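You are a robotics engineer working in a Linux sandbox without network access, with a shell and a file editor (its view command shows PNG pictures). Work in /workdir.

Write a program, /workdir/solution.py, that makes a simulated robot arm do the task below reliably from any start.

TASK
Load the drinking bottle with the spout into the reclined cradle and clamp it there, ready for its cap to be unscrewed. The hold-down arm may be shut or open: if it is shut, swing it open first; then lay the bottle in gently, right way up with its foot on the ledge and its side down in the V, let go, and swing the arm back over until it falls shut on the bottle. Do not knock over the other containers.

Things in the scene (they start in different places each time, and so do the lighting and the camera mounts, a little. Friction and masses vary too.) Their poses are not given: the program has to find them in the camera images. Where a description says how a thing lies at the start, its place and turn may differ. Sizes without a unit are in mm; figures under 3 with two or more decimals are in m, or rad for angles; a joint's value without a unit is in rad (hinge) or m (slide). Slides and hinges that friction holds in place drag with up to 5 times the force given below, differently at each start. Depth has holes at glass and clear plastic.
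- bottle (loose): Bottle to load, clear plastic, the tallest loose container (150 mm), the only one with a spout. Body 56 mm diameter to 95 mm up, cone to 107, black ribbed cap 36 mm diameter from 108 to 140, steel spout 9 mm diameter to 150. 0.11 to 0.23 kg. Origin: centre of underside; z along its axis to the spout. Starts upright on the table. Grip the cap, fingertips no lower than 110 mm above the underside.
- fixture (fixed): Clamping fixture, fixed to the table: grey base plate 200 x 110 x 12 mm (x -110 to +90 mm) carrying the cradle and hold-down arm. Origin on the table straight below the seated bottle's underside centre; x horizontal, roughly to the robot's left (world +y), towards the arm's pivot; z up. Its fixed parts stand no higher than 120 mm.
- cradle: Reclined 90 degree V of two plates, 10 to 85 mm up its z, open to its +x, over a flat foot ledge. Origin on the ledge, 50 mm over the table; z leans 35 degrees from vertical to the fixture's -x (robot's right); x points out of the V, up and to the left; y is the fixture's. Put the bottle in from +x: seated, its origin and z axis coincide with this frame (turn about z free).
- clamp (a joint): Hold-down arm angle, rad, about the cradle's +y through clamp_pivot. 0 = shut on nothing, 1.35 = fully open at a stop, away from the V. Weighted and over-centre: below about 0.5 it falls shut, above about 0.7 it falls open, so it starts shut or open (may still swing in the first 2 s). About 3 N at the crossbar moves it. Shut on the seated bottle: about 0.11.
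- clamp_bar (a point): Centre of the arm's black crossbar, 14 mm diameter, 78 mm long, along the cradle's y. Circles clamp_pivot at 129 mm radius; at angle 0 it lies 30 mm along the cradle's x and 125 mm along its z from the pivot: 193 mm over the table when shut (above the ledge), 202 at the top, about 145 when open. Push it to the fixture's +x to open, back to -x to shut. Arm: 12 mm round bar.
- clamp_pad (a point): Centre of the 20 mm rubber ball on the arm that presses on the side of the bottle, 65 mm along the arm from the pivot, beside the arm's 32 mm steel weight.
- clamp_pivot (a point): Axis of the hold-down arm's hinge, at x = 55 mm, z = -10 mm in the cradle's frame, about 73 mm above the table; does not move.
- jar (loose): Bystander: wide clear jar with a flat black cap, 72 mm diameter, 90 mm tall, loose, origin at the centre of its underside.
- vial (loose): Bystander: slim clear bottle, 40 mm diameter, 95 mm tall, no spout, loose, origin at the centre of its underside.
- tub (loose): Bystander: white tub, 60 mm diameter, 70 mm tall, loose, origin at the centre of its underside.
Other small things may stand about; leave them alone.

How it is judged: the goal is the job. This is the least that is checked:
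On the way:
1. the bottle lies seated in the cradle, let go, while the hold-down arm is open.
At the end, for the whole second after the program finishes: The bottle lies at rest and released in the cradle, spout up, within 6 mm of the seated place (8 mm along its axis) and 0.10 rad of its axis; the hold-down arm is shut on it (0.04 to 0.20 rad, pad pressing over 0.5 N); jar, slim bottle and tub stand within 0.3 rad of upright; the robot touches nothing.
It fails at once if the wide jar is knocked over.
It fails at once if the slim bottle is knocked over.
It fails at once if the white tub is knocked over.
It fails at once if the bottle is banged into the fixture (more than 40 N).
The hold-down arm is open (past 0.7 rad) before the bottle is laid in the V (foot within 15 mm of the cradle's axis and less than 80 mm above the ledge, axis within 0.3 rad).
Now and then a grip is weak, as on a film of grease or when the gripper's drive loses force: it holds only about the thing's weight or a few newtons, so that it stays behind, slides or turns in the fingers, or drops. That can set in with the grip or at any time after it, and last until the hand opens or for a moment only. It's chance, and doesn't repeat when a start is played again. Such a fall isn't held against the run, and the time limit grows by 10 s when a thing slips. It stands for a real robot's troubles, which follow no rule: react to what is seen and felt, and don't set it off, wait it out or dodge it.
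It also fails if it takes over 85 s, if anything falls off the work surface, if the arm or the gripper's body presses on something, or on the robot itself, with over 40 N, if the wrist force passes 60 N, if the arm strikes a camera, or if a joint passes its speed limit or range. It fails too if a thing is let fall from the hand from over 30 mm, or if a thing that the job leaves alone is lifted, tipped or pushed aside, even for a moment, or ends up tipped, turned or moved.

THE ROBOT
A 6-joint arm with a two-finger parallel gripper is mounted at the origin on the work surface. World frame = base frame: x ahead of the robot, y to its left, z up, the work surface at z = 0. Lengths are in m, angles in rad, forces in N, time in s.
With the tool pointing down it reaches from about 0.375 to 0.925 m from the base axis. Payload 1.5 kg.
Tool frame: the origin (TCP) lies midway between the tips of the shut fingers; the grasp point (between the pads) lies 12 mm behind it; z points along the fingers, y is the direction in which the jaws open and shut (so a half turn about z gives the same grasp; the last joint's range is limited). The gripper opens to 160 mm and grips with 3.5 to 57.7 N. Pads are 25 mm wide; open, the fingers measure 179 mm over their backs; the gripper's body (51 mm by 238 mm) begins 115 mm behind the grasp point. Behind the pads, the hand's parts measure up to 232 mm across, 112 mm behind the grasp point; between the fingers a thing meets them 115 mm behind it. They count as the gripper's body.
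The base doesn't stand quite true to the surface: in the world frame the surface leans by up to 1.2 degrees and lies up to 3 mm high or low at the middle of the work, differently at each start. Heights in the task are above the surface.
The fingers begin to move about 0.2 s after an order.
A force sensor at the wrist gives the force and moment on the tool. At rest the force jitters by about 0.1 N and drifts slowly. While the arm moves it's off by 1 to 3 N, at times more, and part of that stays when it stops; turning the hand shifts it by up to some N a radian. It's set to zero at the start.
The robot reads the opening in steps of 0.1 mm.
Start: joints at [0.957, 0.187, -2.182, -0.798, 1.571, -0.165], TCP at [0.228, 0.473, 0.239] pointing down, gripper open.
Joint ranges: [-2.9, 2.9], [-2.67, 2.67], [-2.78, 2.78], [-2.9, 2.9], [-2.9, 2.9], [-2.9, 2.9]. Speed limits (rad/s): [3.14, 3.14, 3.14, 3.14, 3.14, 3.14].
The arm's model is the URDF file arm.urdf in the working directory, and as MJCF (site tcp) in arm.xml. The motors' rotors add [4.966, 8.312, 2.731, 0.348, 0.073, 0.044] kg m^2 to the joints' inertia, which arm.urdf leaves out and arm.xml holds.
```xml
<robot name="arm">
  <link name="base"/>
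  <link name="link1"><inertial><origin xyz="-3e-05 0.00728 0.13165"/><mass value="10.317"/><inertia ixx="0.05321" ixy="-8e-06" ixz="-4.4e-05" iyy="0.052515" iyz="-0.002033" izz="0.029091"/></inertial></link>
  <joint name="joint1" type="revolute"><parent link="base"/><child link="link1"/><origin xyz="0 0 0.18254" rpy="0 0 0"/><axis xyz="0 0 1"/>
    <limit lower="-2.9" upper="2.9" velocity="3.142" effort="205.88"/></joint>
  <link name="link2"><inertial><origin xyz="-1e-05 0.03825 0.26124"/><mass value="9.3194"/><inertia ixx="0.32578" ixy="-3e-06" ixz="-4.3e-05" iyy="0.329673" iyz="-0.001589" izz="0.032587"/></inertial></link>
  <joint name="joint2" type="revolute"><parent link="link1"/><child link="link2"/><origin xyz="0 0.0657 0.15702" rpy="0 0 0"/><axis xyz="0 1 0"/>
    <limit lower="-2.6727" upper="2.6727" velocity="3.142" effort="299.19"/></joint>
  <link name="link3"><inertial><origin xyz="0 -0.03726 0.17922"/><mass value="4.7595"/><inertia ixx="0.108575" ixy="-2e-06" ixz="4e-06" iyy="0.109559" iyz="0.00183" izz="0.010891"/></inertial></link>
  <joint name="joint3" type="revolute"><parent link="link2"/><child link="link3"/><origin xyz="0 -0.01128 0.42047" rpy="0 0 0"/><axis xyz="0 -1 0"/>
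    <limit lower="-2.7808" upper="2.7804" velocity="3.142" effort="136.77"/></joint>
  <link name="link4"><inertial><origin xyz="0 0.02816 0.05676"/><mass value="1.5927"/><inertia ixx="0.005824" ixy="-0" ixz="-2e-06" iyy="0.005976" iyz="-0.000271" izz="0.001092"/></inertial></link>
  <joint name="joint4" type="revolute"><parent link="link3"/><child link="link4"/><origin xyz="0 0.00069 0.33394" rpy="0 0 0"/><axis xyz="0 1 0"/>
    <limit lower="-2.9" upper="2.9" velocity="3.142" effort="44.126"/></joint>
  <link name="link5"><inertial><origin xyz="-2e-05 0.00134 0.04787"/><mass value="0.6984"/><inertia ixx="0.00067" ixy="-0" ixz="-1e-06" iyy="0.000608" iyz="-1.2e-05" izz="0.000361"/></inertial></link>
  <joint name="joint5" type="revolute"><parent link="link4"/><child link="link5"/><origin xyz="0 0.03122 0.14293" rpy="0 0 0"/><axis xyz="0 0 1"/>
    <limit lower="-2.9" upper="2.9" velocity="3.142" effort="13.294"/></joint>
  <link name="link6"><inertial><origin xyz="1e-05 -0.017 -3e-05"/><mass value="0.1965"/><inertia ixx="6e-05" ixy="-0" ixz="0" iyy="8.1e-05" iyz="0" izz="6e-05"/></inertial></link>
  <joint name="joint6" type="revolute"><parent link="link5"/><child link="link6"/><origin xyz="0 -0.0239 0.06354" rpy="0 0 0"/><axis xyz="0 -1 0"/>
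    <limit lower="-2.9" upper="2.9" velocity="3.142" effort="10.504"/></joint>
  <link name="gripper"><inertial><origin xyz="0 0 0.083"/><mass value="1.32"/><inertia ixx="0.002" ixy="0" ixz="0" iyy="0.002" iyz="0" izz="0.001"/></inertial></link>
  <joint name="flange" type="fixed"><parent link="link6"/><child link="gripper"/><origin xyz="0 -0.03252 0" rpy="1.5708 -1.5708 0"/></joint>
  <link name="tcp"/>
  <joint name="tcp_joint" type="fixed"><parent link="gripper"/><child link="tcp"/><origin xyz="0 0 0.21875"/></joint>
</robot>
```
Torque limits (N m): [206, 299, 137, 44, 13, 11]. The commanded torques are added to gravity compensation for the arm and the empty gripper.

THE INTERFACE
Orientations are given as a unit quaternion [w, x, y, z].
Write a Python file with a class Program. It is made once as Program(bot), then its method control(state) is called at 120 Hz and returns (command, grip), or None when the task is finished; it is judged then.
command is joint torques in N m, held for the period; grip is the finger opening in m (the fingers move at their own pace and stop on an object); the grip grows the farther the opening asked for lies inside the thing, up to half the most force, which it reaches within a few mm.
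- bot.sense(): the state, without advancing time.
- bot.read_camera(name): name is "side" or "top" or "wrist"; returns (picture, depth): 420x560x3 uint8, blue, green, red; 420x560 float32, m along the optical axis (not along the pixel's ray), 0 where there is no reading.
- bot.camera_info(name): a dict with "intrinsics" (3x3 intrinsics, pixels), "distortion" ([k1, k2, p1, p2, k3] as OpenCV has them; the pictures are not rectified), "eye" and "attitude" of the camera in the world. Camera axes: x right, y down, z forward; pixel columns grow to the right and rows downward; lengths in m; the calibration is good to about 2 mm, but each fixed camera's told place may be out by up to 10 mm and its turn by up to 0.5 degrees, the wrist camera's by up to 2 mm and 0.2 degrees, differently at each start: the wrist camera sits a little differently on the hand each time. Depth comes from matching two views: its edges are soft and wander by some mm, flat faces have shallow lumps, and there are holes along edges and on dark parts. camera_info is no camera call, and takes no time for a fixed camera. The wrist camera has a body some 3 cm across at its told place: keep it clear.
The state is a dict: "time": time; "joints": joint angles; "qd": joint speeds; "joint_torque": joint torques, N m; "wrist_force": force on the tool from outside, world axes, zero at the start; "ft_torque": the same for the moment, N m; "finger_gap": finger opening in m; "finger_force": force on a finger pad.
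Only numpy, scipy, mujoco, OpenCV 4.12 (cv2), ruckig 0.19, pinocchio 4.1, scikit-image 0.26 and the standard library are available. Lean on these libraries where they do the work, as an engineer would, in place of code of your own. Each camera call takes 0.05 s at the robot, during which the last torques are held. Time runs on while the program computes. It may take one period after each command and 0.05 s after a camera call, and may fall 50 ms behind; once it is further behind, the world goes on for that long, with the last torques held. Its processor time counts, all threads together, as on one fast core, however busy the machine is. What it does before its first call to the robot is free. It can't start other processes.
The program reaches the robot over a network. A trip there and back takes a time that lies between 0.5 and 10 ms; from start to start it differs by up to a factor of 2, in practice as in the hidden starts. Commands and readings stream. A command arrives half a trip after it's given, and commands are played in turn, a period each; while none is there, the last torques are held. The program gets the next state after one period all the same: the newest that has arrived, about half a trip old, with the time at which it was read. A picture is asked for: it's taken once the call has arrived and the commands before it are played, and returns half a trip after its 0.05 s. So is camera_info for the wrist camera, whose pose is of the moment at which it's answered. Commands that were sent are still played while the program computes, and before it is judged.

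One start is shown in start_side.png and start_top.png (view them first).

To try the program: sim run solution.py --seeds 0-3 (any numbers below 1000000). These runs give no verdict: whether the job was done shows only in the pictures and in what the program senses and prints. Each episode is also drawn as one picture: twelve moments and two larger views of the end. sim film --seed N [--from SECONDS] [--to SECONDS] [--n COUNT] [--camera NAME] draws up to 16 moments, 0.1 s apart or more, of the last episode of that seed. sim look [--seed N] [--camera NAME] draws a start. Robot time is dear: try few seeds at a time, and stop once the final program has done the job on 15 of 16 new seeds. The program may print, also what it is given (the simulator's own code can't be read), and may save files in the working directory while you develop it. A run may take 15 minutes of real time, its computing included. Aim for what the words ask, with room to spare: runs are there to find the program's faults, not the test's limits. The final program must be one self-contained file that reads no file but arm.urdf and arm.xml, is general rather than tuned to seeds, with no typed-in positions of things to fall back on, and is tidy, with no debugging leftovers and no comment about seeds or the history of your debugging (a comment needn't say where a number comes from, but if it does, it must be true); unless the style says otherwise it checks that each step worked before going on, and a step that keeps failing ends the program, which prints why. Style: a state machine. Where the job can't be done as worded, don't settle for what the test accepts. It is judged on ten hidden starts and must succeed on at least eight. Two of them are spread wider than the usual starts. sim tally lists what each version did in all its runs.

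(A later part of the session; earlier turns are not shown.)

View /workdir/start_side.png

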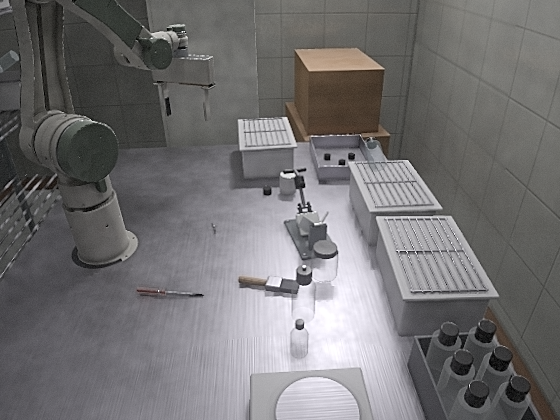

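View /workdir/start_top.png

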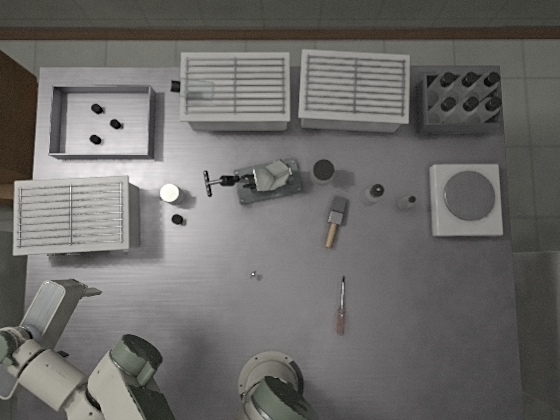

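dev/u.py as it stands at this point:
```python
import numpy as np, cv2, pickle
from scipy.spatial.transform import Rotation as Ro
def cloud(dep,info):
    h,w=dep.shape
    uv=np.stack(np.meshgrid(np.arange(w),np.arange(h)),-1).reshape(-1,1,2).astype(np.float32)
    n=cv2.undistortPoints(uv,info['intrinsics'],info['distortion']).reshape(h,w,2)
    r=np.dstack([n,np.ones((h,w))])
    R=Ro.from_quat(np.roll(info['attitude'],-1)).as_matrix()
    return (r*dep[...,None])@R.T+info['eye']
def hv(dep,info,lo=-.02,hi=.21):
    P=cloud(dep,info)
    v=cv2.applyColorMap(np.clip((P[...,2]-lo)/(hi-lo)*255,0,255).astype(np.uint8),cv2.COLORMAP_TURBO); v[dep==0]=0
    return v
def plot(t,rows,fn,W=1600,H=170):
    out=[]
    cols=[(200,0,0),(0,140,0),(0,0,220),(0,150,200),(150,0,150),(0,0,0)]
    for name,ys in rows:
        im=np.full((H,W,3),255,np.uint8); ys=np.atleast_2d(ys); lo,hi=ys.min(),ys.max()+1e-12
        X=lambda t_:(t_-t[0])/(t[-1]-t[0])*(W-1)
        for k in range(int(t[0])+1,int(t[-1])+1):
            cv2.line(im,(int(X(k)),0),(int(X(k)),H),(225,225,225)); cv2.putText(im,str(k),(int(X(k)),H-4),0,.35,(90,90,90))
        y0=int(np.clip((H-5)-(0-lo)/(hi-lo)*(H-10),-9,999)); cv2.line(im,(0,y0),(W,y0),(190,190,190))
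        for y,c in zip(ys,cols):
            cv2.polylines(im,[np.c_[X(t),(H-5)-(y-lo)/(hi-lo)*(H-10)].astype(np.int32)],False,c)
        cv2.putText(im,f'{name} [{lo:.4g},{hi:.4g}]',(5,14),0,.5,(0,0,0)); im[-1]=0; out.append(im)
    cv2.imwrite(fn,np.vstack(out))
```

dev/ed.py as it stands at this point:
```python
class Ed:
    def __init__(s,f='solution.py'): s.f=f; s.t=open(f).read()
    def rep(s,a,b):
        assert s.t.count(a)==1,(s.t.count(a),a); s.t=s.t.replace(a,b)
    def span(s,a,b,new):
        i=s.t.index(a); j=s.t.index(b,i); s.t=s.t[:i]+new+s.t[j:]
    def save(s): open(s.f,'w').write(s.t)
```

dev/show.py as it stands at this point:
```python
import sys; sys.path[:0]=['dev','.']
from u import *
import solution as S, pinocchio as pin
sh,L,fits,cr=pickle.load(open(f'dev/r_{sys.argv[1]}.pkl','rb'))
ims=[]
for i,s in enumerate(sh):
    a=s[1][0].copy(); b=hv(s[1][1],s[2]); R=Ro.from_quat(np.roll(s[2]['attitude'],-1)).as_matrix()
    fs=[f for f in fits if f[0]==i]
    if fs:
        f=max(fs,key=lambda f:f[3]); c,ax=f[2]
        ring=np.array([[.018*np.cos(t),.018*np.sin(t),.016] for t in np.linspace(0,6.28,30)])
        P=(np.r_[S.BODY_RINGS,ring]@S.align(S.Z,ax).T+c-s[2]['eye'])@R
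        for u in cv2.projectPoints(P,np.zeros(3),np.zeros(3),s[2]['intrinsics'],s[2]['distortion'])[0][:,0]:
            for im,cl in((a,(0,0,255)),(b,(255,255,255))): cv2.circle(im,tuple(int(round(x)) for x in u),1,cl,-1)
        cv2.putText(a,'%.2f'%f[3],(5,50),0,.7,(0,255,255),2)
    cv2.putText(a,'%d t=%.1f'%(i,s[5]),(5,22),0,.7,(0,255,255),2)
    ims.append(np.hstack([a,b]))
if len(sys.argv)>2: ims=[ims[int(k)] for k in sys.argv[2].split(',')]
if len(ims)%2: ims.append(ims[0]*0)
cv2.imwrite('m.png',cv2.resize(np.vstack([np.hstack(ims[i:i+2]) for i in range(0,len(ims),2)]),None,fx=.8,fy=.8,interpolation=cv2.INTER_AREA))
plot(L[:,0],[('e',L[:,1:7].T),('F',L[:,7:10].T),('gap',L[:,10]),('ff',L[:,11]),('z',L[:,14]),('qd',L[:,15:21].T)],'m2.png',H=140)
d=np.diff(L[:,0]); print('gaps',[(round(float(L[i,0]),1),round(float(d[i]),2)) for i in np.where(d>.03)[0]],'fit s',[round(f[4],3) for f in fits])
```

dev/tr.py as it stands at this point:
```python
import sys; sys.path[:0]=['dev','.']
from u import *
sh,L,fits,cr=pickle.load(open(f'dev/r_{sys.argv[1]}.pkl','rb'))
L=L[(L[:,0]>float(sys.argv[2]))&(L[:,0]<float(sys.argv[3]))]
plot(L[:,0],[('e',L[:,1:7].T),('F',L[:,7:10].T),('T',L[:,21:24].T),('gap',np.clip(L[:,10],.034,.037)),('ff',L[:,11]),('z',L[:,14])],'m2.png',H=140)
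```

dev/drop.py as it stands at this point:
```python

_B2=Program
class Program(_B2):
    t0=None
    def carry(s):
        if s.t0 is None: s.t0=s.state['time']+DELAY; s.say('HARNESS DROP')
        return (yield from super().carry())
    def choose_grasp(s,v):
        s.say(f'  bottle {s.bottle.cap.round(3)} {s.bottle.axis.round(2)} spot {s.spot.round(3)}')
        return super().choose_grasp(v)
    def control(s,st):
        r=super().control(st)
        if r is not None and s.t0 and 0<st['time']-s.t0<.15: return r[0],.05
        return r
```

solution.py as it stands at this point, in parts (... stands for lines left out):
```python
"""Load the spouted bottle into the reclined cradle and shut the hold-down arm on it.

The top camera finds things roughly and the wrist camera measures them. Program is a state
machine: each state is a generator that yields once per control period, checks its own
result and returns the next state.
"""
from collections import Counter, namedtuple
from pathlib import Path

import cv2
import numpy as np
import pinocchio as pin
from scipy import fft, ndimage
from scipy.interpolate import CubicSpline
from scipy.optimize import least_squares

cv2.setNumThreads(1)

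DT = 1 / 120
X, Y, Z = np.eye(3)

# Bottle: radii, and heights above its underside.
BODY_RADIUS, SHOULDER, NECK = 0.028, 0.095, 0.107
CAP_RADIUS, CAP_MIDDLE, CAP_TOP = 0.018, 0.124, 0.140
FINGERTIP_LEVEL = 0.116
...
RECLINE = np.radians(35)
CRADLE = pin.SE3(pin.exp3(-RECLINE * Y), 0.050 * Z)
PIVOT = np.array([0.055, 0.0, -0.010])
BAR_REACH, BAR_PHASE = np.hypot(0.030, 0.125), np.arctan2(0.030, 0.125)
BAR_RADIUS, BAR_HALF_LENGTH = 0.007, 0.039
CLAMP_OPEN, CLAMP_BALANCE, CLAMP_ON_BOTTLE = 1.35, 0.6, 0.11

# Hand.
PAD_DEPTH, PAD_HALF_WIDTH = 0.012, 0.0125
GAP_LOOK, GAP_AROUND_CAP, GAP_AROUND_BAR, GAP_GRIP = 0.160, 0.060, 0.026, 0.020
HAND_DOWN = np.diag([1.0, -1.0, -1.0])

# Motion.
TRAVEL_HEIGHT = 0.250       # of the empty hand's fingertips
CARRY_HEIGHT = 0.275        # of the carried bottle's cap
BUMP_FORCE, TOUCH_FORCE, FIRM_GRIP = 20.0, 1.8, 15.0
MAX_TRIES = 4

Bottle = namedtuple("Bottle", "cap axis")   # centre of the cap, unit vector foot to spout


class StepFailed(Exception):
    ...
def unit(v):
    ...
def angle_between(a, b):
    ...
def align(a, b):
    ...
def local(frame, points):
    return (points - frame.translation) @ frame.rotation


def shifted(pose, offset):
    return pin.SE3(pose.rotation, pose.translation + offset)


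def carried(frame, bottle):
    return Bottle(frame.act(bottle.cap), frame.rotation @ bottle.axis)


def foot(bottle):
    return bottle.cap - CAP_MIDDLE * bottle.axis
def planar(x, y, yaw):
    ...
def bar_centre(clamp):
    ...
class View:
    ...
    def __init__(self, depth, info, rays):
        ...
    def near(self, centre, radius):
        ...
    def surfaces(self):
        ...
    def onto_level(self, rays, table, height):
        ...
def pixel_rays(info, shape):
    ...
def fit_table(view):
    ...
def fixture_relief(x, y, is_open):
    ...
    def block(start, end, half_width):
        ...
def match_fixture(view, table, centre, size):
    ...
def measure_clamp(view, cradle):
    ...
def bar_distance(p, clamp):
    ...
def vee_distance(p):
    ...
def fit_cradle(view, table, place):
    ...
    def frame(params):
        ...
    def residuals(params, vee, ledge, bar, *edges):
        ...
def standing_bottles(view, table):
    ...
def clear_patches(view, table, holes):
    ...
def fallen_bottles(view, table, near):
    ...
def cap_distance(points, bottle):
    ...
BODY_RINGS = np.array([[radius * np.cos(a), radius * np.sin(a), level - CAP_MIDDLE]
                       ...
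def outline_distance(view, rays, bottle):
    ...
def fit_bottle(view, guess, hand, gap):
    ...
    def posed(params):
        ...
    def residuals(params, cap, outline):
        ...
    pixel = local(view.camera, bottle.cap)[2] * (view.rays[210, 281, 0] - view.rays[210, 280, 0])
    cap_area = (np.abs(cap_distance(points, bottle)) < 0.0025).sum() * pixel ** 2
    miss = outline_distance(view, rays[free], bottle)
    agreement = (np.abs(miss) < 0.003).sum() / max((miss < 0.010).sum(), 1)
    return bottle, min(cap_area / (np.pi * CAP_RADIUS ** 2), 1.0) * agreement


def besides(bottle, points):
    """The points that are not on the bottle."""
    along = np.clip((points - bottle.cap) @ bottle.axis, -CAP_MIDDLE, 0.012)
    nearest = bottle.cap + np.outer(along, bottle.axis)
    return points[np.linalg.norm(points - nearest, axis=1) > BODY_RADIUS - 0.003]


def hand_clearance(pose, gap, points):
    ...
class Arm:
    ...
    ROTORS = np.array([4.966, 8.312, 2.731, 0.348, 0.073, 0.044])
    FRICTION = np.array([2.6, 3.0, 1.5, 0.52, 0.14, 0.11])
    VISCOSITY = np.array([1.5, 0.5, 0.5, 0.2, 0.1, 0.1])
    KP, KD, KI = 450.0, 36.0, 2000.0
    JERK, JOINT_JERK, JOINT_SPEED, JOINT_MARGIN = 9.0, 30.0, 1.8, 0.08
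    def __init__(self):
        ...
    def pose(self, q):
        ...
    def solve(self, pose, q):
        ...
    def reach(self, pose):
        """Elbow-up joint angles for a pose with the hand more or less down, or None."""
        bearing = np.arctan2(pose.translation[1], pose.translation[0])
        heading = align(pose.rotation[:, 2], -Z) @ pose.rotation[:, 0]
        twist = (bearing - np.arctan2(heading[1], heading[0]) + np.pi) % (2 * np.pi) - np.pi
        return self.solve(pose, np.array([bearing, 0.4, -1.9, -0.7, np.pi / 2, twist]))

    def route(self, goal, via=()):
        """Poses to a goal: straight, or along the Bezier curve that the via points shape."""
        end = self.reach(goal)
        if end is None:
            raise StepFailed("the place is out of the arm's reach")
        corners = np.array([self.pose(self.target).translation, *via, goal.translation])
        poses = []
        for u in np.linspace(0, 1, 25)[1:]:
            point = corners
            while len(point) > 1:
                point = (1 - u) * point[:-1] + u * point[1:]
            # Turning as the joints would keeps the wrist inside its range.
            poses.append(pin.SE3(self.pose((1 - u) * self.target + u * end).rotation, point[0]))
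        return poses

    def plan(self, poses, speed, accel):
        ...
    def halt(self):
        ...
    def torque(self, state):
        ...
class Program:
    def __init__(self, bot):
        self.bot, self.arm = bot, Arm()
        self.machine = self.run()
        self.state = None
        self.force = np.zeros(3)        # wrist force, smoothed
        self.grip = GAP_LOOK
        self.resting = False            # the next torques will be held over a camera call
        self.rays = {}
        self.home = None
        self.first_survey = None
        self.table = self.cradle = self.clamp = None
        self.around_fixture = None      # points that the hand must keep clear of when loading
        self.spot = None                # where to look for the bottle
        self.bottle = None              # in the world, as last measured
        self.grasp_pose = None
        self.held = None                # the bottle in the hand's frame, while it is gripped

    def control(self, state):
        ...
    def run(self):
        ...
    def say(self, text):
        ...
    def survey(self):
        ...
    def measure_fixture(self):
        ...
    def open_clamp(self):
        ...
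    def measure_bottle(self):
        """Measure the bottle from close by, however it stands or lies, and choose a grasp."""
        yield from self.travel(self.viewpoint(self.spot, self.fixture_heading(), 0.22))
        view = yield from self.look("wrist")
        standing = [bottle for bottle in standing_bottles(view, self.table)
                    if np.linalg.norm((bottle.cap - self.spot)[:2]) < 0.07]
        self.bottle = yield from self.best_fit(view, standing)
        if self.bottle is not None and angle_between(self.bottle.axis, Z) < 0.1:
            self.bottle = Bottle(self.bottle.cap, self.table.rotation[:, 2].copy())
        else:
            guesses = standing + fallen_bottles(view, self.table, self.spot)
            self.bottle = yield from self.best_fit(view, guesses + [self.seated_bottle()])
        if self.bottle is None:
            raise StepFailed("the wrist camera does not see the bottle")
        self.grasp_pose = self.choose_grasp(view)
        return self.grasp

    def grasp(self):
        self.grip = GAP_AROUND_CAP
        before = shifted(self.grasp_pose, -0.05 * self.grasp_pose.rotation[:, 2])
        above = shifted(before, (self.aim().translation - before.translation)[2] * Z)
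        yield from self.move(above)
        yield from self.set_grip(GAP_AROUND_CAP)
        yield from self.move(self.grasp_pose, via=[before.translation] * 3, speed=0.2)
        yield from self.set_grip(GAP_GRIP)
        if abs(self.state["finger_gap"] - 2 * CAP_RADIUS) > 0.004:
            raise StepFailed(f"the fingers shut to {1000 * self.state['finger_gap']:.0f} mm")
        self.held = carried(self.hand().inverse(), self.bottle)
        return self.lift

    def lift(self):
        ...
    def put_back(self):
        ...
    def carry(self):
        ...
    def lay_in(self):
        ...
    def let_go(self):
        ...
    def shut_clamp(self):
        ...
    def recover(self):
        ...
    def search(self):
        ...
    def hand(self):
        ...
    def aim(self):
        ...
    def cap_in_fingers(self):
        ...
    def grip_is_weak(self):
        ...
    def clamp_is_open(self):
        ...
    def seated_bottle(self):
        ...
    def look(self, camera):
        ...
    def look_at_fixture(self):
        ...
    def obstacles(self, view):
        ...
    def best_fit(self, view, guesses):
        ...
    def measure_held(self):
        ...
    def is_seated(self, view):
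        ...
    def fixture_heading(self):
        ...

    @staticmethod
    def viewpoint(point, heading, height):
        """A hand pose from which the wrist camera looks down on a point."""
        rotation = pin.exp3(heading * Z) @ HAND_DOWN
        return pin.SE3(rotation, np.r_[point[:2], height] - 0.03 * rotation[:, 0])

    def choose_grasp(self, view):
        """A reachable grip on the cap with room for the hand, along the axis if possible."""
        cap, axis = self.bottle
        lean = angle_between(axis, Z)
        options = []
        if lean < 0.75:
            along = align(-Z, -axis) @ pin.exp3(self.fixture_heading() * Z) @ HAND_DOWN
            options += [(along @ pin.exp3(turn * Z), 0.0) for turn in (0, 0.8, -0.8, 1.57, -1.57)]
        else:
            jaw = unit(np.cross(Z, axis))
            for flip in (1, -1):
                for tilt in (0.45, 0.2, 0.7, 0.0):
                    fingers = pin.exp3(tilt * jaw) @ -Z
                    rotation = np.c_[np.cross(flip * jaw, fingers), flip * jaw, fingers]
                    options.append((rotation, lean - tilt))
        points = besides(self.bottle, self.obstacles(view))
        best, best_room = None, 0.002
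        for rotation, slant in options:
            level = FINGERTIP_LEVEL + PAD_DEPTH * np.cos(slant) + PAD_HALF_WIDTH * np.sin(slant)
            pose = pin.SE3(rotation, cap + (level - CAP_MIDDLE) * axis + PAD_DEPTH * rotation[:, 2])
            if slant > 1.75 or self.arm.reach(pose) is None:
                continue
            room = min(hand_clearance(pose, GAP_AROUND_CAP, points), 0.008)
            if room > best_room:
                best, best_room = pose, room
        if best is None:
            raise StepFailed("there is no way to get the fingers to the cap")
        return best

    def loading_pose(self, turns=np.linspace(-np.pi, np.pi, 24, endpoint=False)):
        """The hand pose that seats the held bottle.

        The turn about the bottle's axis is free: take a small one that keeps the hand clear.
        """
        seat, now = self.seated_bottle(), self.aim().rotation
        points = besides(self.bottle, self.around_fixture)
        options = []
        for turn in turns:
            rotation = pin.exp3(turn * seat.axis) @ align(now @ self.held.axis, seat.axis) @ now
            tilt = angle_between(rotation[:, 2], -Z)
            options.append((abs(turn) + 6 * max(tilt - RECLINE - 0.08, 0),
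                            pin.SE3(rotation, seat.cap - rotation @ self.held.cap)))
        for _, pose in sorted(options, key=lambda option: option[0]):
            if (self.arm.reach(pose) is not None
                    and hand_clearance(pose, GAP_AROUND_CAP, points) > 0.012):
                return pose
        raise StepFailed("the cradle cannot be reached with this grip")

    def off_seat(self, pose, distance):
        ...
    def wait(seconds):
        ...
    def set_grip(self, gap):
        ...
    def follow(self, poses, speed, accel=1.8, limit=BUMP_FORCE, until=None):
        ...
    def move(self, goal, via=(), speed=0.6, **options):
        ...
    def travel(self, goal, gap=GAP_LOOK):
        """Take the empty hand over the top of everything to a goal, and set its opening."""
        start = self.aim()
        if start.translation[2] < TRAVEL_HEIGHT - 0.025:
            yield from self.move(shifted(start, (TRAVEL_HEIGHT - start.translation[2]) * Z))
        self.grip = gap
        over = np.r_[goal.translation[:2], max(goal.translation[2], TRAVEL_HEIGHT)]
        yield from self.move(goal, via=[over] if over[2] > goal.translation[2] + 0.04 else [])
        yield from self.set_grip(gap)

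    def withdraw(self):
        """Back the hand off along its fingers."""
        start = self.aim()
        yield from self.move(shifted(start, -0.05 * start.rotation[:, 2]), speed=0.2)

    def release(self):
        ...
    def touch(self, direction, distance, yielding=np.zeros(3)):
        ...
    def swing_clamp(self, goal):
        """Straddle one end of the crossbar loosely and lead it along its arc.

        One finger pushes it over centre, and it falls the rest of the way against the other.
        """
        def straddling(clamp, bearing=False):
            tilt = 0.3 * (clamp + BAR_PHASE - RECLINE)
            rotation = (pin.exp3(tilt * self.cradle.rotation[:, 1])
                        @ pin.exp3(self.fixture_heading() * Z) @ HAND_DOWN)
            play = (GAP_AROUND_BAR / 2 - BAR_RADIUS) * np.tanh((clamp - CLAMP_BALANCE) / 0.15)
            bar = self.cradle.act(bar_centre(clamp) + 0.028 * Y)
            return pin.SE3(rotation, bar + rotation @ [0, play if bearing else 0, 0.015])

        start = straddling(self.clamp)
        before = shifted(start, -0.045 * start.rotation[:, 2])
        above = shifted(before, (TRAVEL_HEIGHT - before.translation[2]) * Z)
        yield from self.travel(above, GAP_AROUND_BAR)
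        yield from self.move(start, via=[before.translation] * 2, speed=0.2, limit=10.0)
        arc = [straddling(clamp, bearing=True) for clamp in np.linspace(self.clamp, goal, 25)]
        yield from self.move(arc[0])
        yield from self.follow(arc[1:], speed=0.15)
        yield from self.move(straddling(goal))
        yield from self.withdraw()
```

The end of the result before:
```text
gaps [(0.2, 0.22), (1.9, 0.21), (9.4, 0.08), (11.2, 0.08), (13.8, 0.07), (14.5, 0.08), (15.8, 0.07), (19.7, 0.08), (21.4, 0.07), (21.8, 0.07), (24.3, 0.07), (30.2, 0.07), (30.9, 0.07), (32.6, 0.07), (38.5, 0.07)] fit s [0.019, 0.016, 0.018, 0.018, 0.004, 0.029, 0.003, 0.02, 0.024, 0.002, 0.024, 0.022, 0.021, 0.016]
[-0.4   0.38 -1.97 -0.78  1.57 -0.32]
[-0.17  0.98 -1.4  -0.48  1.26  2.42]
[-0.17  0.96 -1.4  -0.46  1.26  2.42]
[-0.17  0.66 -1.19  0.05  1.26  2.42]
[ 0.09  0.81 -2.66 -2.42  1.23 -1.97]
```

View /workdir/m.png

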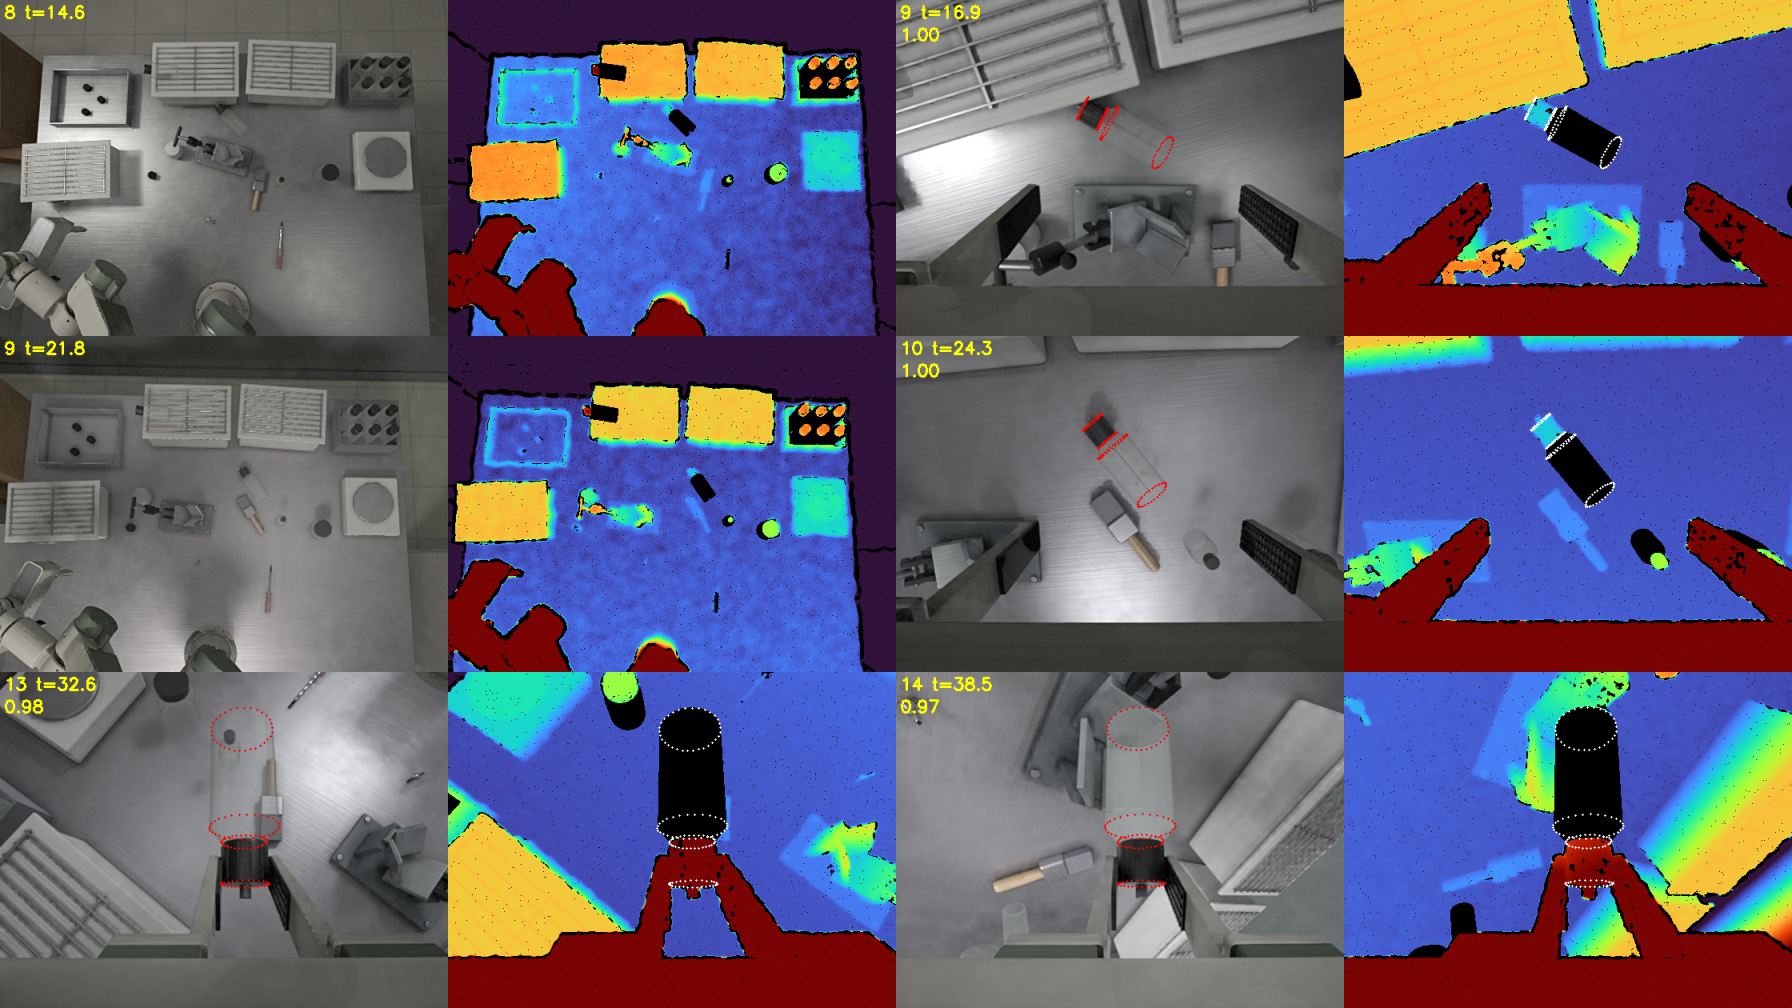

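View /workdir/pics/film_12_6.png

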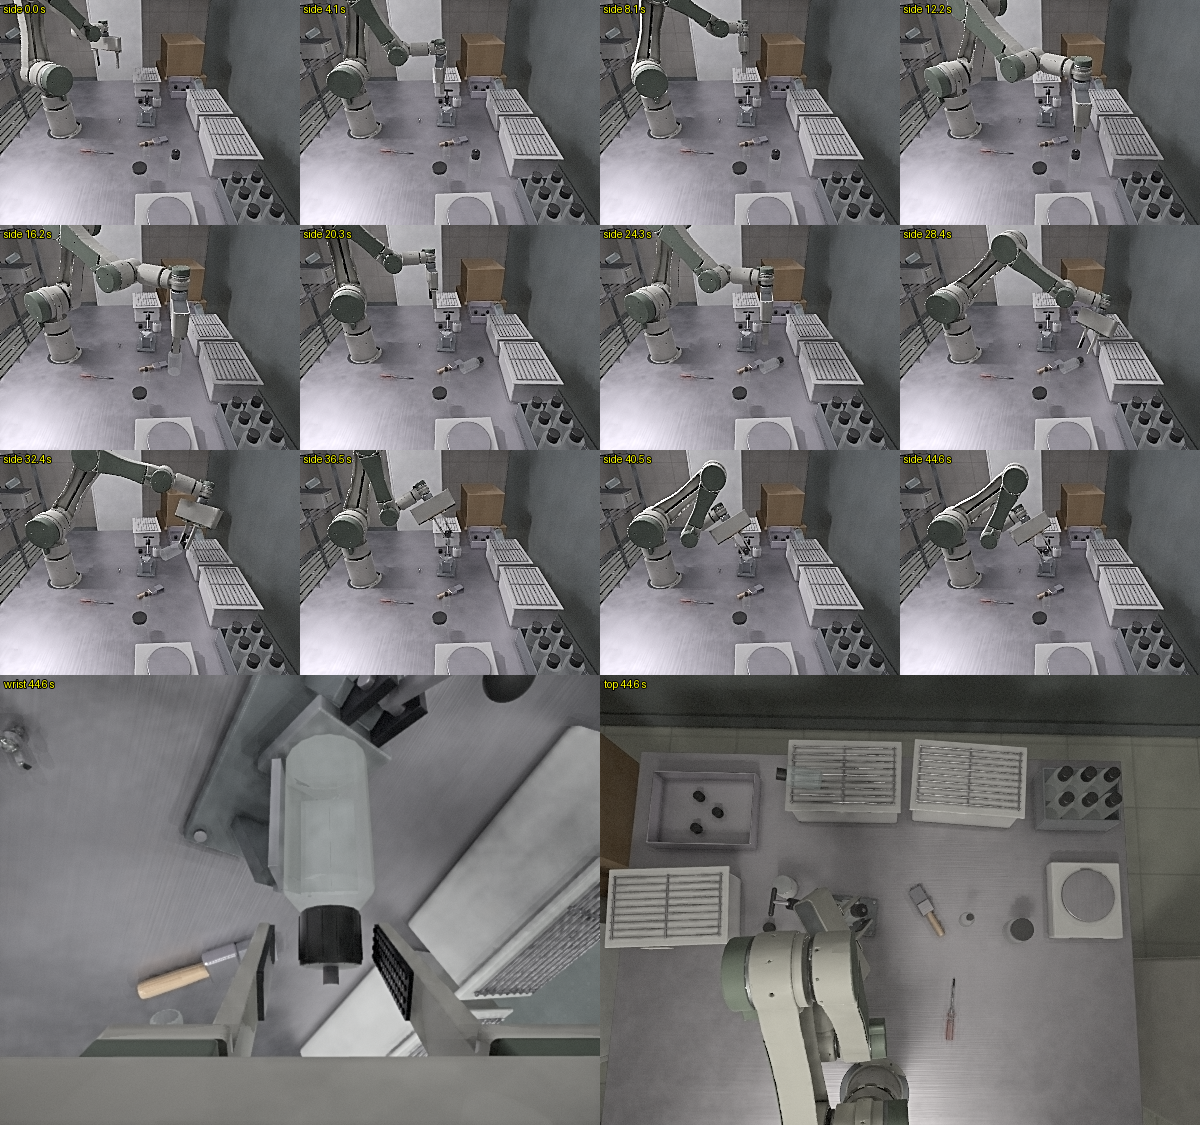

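```bash
cd /workdir; python3 - <<'E'
import sys; sys.path[:0]=['dev','.']
from u import *
from solution import *
sh,L,fits,cr=pickle.load(open('dev/k_8682.pkl','rb')); s=sh[9]; arm=Arm()
f=max([f for f in fits if f[0]==9],key=lambda f:f[3]); cap,axis=f[2]
v=View(s[1][1],s[2],pixel_rays(s[2],(420,560))); T=fit_table(v); P=v.surfaces()[::7]; P=P[(local(arm.pose(s[3]),P)[:,2]>.01)&(local(T,P)[:,2]>.006)]; P=besides(Bottle(cap,axis),P)
jaw=unit(np.cross(Z,axis))
for tilt in (.45,.2,0,-.2,-.4,-.6):
    o=[]
    for roll in (-.45,-.3,-.15,0,.15,.3,.45):
        fi=pin.exp3(tilt*jaw)@-Z; R=pin.exp3(roll*axis)@np.c_[np.cross(jaw,fi),jaw,fi]
        o.append(round(1000*float(hand_clearance(pin.SE3(R,cap+.003*axis+.008*R[:,2]),.05,P))))
    print(tilt,o)
E
```

```text
0.45 [0, 0, 0, 0, 0, 0, 0]
0.2 [0, 0, 0, 0, 0, 0, 0]
0 [0, 1, 0, 0, 0, 0, 0]
-0.2 [0, 0, 5, 0, 0, 0, 0]
-0.4 [0, 0, 9, 0, 0, 0, 0]
-0.6 [0, 0, 0, 0, 0, 0, 0]
```

```bash
cd /workdir; PYTHONPATH=dev python3 - <<'E'
from ed import Ed
e=Ed()
e.rep('from pathlib import Path','from itertools import product\nfrom pathlib import Path')
e.rep('import least_squares\n','import least_squares\nfrom scipy.spatial import cKDTree\n')
e.rep('''        self.grasp_pose = self.choose_grasp(view)
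''','''        self.around_bottle = besides(self.bottle, self.obstacles(view))
        self.grasp_pose = self.choose_grasp()
''')
e.rep('''        self.spot = None  ''','''        self.around_bottle = None       # and when gripping
        self.spot = None  ''')
e.span('        before = shifted(self.grasp_pose','        yield from self.set_grip(GAP_GRIP)','''        yield from self.move(backed_off_to(self.grasp_pose, LOOK_HEIGHT))
        yield from self.set_grip(GAP_AROUND_CAP)
        yield from self.move(self.grasp_pose, speed=0.2, limit=10.0)
''')
e.rep('self.fixture_heading(), 0.22)','self.fixture_heading(), LOOK_HEIGHT)')
e.rep('CARRY_HEIGHT = 0.275 ','LOOK_HEIGHT = 0.220         # of the fingertips while the bottle is measured\nCARRY_HEIGHT = 0.275 ')
e.rep('''def carried(''','''def backed_off(pose, distance):
    return shifted(pose, -distance * pose.rotation[:, 2])


def backed_off_to(pose, height):
    return backed_off(pose, (pose.translation[2] - height) / pose.rotation[2, 2])


def carried(''')
e.rep('''        start = self.aim()
        yield from self.move(shifted(start, -0.05 * start.rotation[:, 2]), speed=0.2)''','''        start = self.aim()
        height = max(start.translation[2] + 0.035, 0.17)
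        yield from self.move(backed_off_to(start, height), speed=0.25)''')
e.rep('shifted(start, -0.045 * start.rotation[:, 2])','backed_off(start, 0.045)')
e.rep('''        return self.lift

''','''        slant = angle_between(self.held.axis, -Z)
        return self.lift if slant < MAX_LOADING_SLANT else self.draw_clear

    def draw_clear(self):
        """Draw a bottle that lies hemmed in away from tall things, to grip it better."""
        points, (cap, axis) = self.around_bottle, self.bottle
        things, tall = cKDTree(points[:, :2]), cKDTree(points[points[:, 2] > 0.08, :2])
        spine = (cap - np.outer(np.linspace(0, 0.11, 8), axis))[:, :2]
        needed = np.minimum(things.query(spine)[0] - 0.002, BODY_RADIUS + 0.012)
        shifts = [reach * np.array([np.cos(bearing), np.sin(bearing)]) for reach, bearing
                  in product((0.03, 0.05, 0.08, 0.11), np.radians(range(0, 360, 15)))]
        shifts = [shift for shift in shifts if all(
            np.all(things.query(spine + u * shift)[0] > needed) for u in (0.25, 0.5, 0.75, 1))]
        if not shifts:
            self.held = None
            raise StepFailed("the bottle is hemmed in on all sides")
        shift = max(shifts, key=lambda shift: min(tall.query(cap[:2] + shift)[0], 0.12))
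        yield from self.move(shifted(self.aim(), 0.005 * Z))
        yield from self.move(shifted(self.aim(), np.r_[shift, 0]), speed=0.15, limit=8.0)
        yield from self.touch(-Z, 0.008)
        yield from self.release()
        self.spot = self.spot + np.r_[shift, 0]
        return self.measure_bottle

''')
e.rep('HAND_DOWN = ','MAX_LOADING_SLANT = 1.65     # between the fingers and the bottle\'s axis\nHAND_DOWN = ')
e.span('    def choose_grasp','    def loading_pose','''    def choose_grasp(self):
        """A reachable grip on the cap with room for the hand, along the axis if possible."""
        cap, axis = self.bottle
        if angle_between(axis, Z) < 0.75:
            along = align(-Z, -axis) @ pin.exp3(self.fixture_heading() * Z) @ HAND_DOWN
            options = [along @ pin.exp3(turn * Z) for turn in (0, 0.8, -0.8, 1.57, -1.57)]
        else:
            jaw, options = unit(np.cross(Z, axis)), []
            for tilt, roll, flip in product((0.45, 0.2, 0, -0.2, -0.4), (0, 0.15, -0.15), (1, -1)):
                down = np.c_[np.cross(flip * jaw, -Z), flip * jaw, -Z]
                options.append(pin.exp3(roll * axis) @ pin.exp3(tilt * jaw) @ down)
        best, best_room = None, 0.002
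        for rotation in options:
            slant = angle_between(-rotation[:, 2], axis)
            level = FINGERTIP_LEVEL + PAD_DEPTH * np.cos(slant) + PAD_HALF_WIDTH * np.sin(slant)
            level = min(level, CAP_TOP - 0.010)
            pose = pin.SE3(rotation, cap + (level - CAP_MIDDLE) * axis + PAD_DEPTH * rotation[:, 2])
            if self.arm.can_reach(pose, backed_off_to(pose, LOOK_HEIGHT)):
                room = hand_clearance(pose, GAP_AROUND_CAP, self.around_bottle)
                if room > 0.007:
                    return pose
                if room > best_room:
                    best, best_room = pose, room
        if best is None:
            raise StepFailed("there is no way to get the fingers to the cap")
        return best

''')
e.rep('abs(turn) + 6 * max(tilt - RECLINE - 0.08, 0),','abs(turn) + 6 * tilt,')
e.rep('''(self.arm.reach(pose) is not None
''','''(self.arm.can_reach(pose, backed_off(pose, 0.06), self.off_seat(pose, 0.080))
''')
e.rep('that keeps the hand clear.','that keeps the hand high.')
e.rep('''    def route(''','''    def can_reach(self, *poses):
        return all(self.reach(pose) is not None for pose in poses)

    def route(''')
e.rep('''        if self.bottle is None:
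            raise StepFailed("the wrist camera does not see the bottle")
''','''        if self.bottle is None:
            raise StepFailed("the wrist camera does not see the bottle")
        self.bottle = rested(self.bottle, self.table)
''')
e.rep('''        if self.bottle is not None and angle_between(self.bottle.axis, Z) < 0.1:
            self.bottle = Bottle(self.bottle.cap, self.table.rotation[:, 2].copy())
        else:
''','''        if self.bottle is None or angle_between(self.bottle.axis, Z) > 0.1:
''')
e.rep('''def besides(''','''def rested(bottle, table):
    """The bottle with its axis made true to the table, if it stands or lies on it."""
    up = table.rotation[:, 2].copy()
    if angle_between(bottle.axis, up) < 0.1:
        return Bottle(bottle.cap, up)
    if abs(bottle.axis @ up) < 0.15 and abs(local(table, bottle.cap)[2] - BODY_RADIUS) < 0.004:
        return Bottle(bottle.cap, unit(bottle.axis - (bottle.axis @ up) * up))
    return bottle


def besides(''')
e.save()
t=Ed('dev/drop.py'); t.rep('choose_grasp(s,v)','choose_grasp(s)'); t.rep('choose_grasp(v)','choose_grasp()'); t.save()
E
(cat solution.py dev/tail.py; echo DELAY=0.2; cat dev/drop.py) > dev/rund.py; sim run dev/rund.py --seeds 2,6
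(cat solution.py dev/tail.py; echo DELAY=1.5; cat dev/drop.py) > dev/rund.py; sim run dev/rund.py --seeds 3,4
```

```text
seed 2: ran (37.88 s, 0.47 s of it while the program computed)
  peaks (forces smoothed over 0.04 s; joint_speed as a share of its limit): {'wrist_N': 5.43, 'joint_speed': 0.42}
  printed:
    [  2.3 s] fixture found, hold-down arm at 1.35 rad
    [  4.1 s]   bottle [ 0.649 -0.303  0.119] [-0.   -0.01  1.  ] spot [ 0.651 -0.299  0.125]
    [  6.7 s]   held [ 0.2  0.3 -8.5] [ 0.006 -0.005 -1.   ] gap 0.035879999999999995 f 3.4
    [  7.0 s]   held [ 0.6  0.2 -8.5] [ 0.01  -0.006 -1.   ] gap 0.035879999999999995 f 3.4
    [  7.0 s] weak grip, the bottle slid 0 mm: gripping anew
    [  8.1 s]   touch foot [-254.4 -157.7  113.1] dF [ 0.4 -0.2 -0.2] False
    [ 11.1 s]   bottle [ 0.649 -0.304  0.119] [-0.   -0.01  1.  ] spot [ 0.651 -0.299  0.125]
    [ 13.7 s]   held [ 0.2  0.2 -8.5] [ 0.009 -0.003 -1.   ] gap 0.035489999999999994 f 28.8
    [ 14.4 s]   held [ 0.2  0.4 -8.3] [ 0.011  0.    -1.   ] gap 0.035489999999999994 f 28.8
    [ 15.7 s]   held [ 0.3  0.6 -6. ] [ 0.004 -0.004 -1.   ] gap 0.035489999999999994 f 28.8
    [ 15.7 s] HARNESS DROP
    [ 16.6 s] carry failed: the bottle slipped out of the fingers
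    [ 24.4 s]   bottle [ 0.744 -0.142 -0.018] [ 0.03 -1.    0.  ] spot [ 0.757 -0.06   0.033]
    [ 24.4 s] measure_bottle failed: there is no way to get the fingers to the cap
    [ 31.9 s]   bottle [0.749 0.009 0.027] [-0.02  1.    0.01] spot [ 0.757 -0.06   0.034]
    [ 31.9 s] measure_bottle failed: there is no way to get the fingers to the cap
    [ 36.5 s] giving up after 4 tries of measure_bottle; last, measure_bottle failed: there is no way to get the fingers to the cap
    tag 8682 scores [0.95, 0.86, 0.89, 0.87, 0.81, 0.91, 0.83, 0.0, 0.73, 0.73, 0.79, 0.0, 0.0, 0.0, 0.77, 0.76, 0.63, 0.0, 0.0, 0.0] cradle [0.573 0.004 0.049] -0.28
seed 6: ran (53.71 s, 0.31 s of it while the program computed)
  peaks (forces smoothed over 0.04 s; joint_speed as a share of its limit): {'wrist_N': 7.58, 'joint_speed': 0.56}
  printed:
    [  2.0 s] fixture found, hold-down arm at 0.00 rad
    [ 11.3 s]   bottle [ 0.612 -0.372  0.124] [ 0.02 -0.    1.  ] spot [ 0.61  -0.368  0.124]
    [ 13.9 s]   held [ 0.6  0.7 -8.5] [ 0.006  0.001 -1.   ] gap 0.035489999999999994 f 28.8
    [ 14.6 s]   held [ 0.4  0.7 -8.4] [ 0.007  0.003 -1.   ] gap 0.035489999999999994 f 28.8
    [ 15.8 s]   held [ 1.2  0.9 -9. ] [ 0.01   0.002 -1.   ] gap 0.035489999999999994 f 28.8
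    [ 15.8 s] HARNESS DROP
    [ 16.7 s] carry failed: the bottle slipped out of the fingers
    [ 24.5 s]   bottle [ 0.681 -0.094  0.027] [ 0.72  0.69 -0.01] spot [ 0.628 -0.143  0.028]
    [ 30.4 s]   held [ 6.2  1.  -9.9] [-0.892  0.001 -0.452] gap 0.035489999999999994 f 28.9
    [ 31.1 s]   held [  6.   1. -10.] [-0.889  0.002 -0.458] gap 0.035489999999999994 f 28.9
    [ 32.8 s]   held [  6.5   0.9 -10.1] [-0.886  0.002 -0.463] gap 0.035489999999999994 f 28.9
    [ 38.0 s]   held [  6.2   1.1 -10. ] [-0.889  0.003 -0.457] gap 0.035489999999999994 f 28.8
    [ 39.9 s]   touch foot [ 5.8 -0.7  0.2] dF [0.5 0.7 1.8] True
    [ 41.2 s]   touch foot [-0.6 -1.3  1.1] dF [ 1.6  0.6 -0.2] True
    [ 41.4 s]   touch foot [-0.6 -1.3  0.4] dF [0.8 0.7 2. ] True
    [ 45.3 s] cap 0.7 mm and axis 0.027 rad from the seat
    [ 52.3 s] hold-down arm at 0.109 rad
    [ 52.4 s] cap 0.6 mm and axis 0.011 rad from the seat
    [ 52.4 s] done: the bottle is seated and clamped
    tag 5900 scores [0.98, 0.9, 0.91, 0.95, 0.0, 0.64, 0.0, 1.0, 1.0, 0.0, 0.96, 0.98, 0.89, 0.8, 1.0, 1.0] cradle [0.501 0.115 0.053] -0.09
seed 2 drawn, picture: /workdir/pics/film_14_2.png
seed 6 drawn, picture: /workdir/pics/film_14_6.png
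2 run
seed 3: ran (22.8 s, 0.31 s of it while the program computed)
  peaks (forces smoothed over 0.04 s; joint_speed as a share of its limit): {'wrist_N': 6.2, 'joint_speed': 0.44}
  printed:
    [  2.4 s] fixture found, hold-down arm at 1.35 rad
    [  4.1 s]   bottle [ 0.474 -0.304  0.121] [-0.02 -0.01  1.  ] spot [ 0.473 -0.306  0.122]
    [  6.7 s]   held [ 0.7  0.1 -8. ] [ 0.009 -0.002 -1.   ] gap 0.035489999999999994 f 28.8
    [  7.4 s]   held [ 0.9  0.4 -8.1] [ 0.01 -0.   -1.  ] gap 0.035489999999999994 f 28.8
    [  8.7 s]   held [ 0.8  0.2 -8.1] [ 0.009 -0.002 -1.   ] gap 0.035489999999999994 f 28.8
    [  8.7 s] HARNESS DROP
    [ 10.9 s]   held [ 1.1 10.4 19.7] [ 0.028 -0.168 -0.985] gap 0.02002 f 0.4
    [ 10.9 s] lay_in failed: the bottle slipped out of the fingers
    [ 14.4 s] cap 0.6 mm and axis 0.032 rad from the seat
    [ 21.4 s] hold-down arm at 0.108 rad
    [ 21.5 s] cap 0.9 mm and axis 0.009 rad from the seat
    [ 21.5 s] done: the bottle is seated and clamped
    tag 4780 scores [0.97, 0.97, 0.95, 0.89, 0.57, 1.0, 1.0] cradle [ 0.558 -0.022  0.05 ] 0.06
seed 4: ran (22.47 s, 0.29 s of it while the program computed)
  peaks (forces smoothed over 0.04 s; joint_speed as a share of its limit): {'wrist_N': 5.57, 'joint_speed': 0.46}
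  printed:
    [  2.2 s] fixture found, hold-down arm at 1.25 rad
    [  3.9 s]   bottle [ 0.48  -0.281  0.127] [0.01 0.   1.  ] spot [ 0.474 -0.273  0.117]
    [  6.4 s]   held [ 0.8  0.4 -8.3] [ 0.009  0.004 -1.   ] gap 0.035489999999999994 f 28.8
    [  7.2 s]   held [ 1.1  0.3 -8.4] [ 0.008  0.002 -1.   ] gap 0.035489999999999994 f 28.8
    [  8.4 s]   held [ 0.8  0.3 -8.2] [ 0.008  0.003 -1.   ] gap 0.035489999999999994 f 28.8
    [  8.4 s] HARNESS DROP
    [ 10.6 s]   held [-0.1 10.3 20.3] [ 0.008 -0.147 -0.989] gap 0.020149999999999998 f 0.3
    [ 10.6 s] lay_in failed: the bottle slipped out of the fingers
    [ 14.0 s] cap 0.6 mm and axis 0.030 rad from the seat
    [ 21.1 s] hold-down arm at 0.111 rad
    [ 21.2 s] cap 0.7 mm and axis 0.038 rad from the seat
    [ 21.2 s] done: the bottle is seated and clamped
    tag 1537 scores [0.98, 0.97, 0.97, 0.95, 0.6, 1.0, 1.0] cradle [ 0.516 -0.025  0.052] -0.29
seed 3 drawn, picture: /workdir/pics/film_16_3.png
seed 4 drawn, picture: /workdir/pics/film_16_4.png
2 run
```

```bash
cd /workdir; python3 dev/show.py 8682 8,11,12,16; cp dev/r_8682.pkl dev/k2_8682.pkl; python3 dev/tr.py 8682 5 17
```

View /workdir/m.png

View /workdir/m2.png

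```text
gaps [(0.2, 0.26), (2.3, 0.19), (3.9, 0.12), (6.6, 0.07), (6.9, 0.08), (11.0, 0.07), (13.6, 0.08), (14.3, 0.08), (15.6, 0.08), (19.2, 0.08), (21.2, 0.07), (21.6, 0.07), (24.1, 0.07), (26.6, 0.07), (28.6, 0.07), (29.0, 0.07), (31.5, 0.12), (34.0, 0.08), (36.0, 0.07)] fit s [0.02, 0.026, 0.017, 0.022, 0.023, 0.015, 0.027, 0.003, 0.028, 0.025, 0.024, 0.001, 0.004, 0.003, 0.02, 0.028, 0.026, 0.002, 0.003, 0.005]
```

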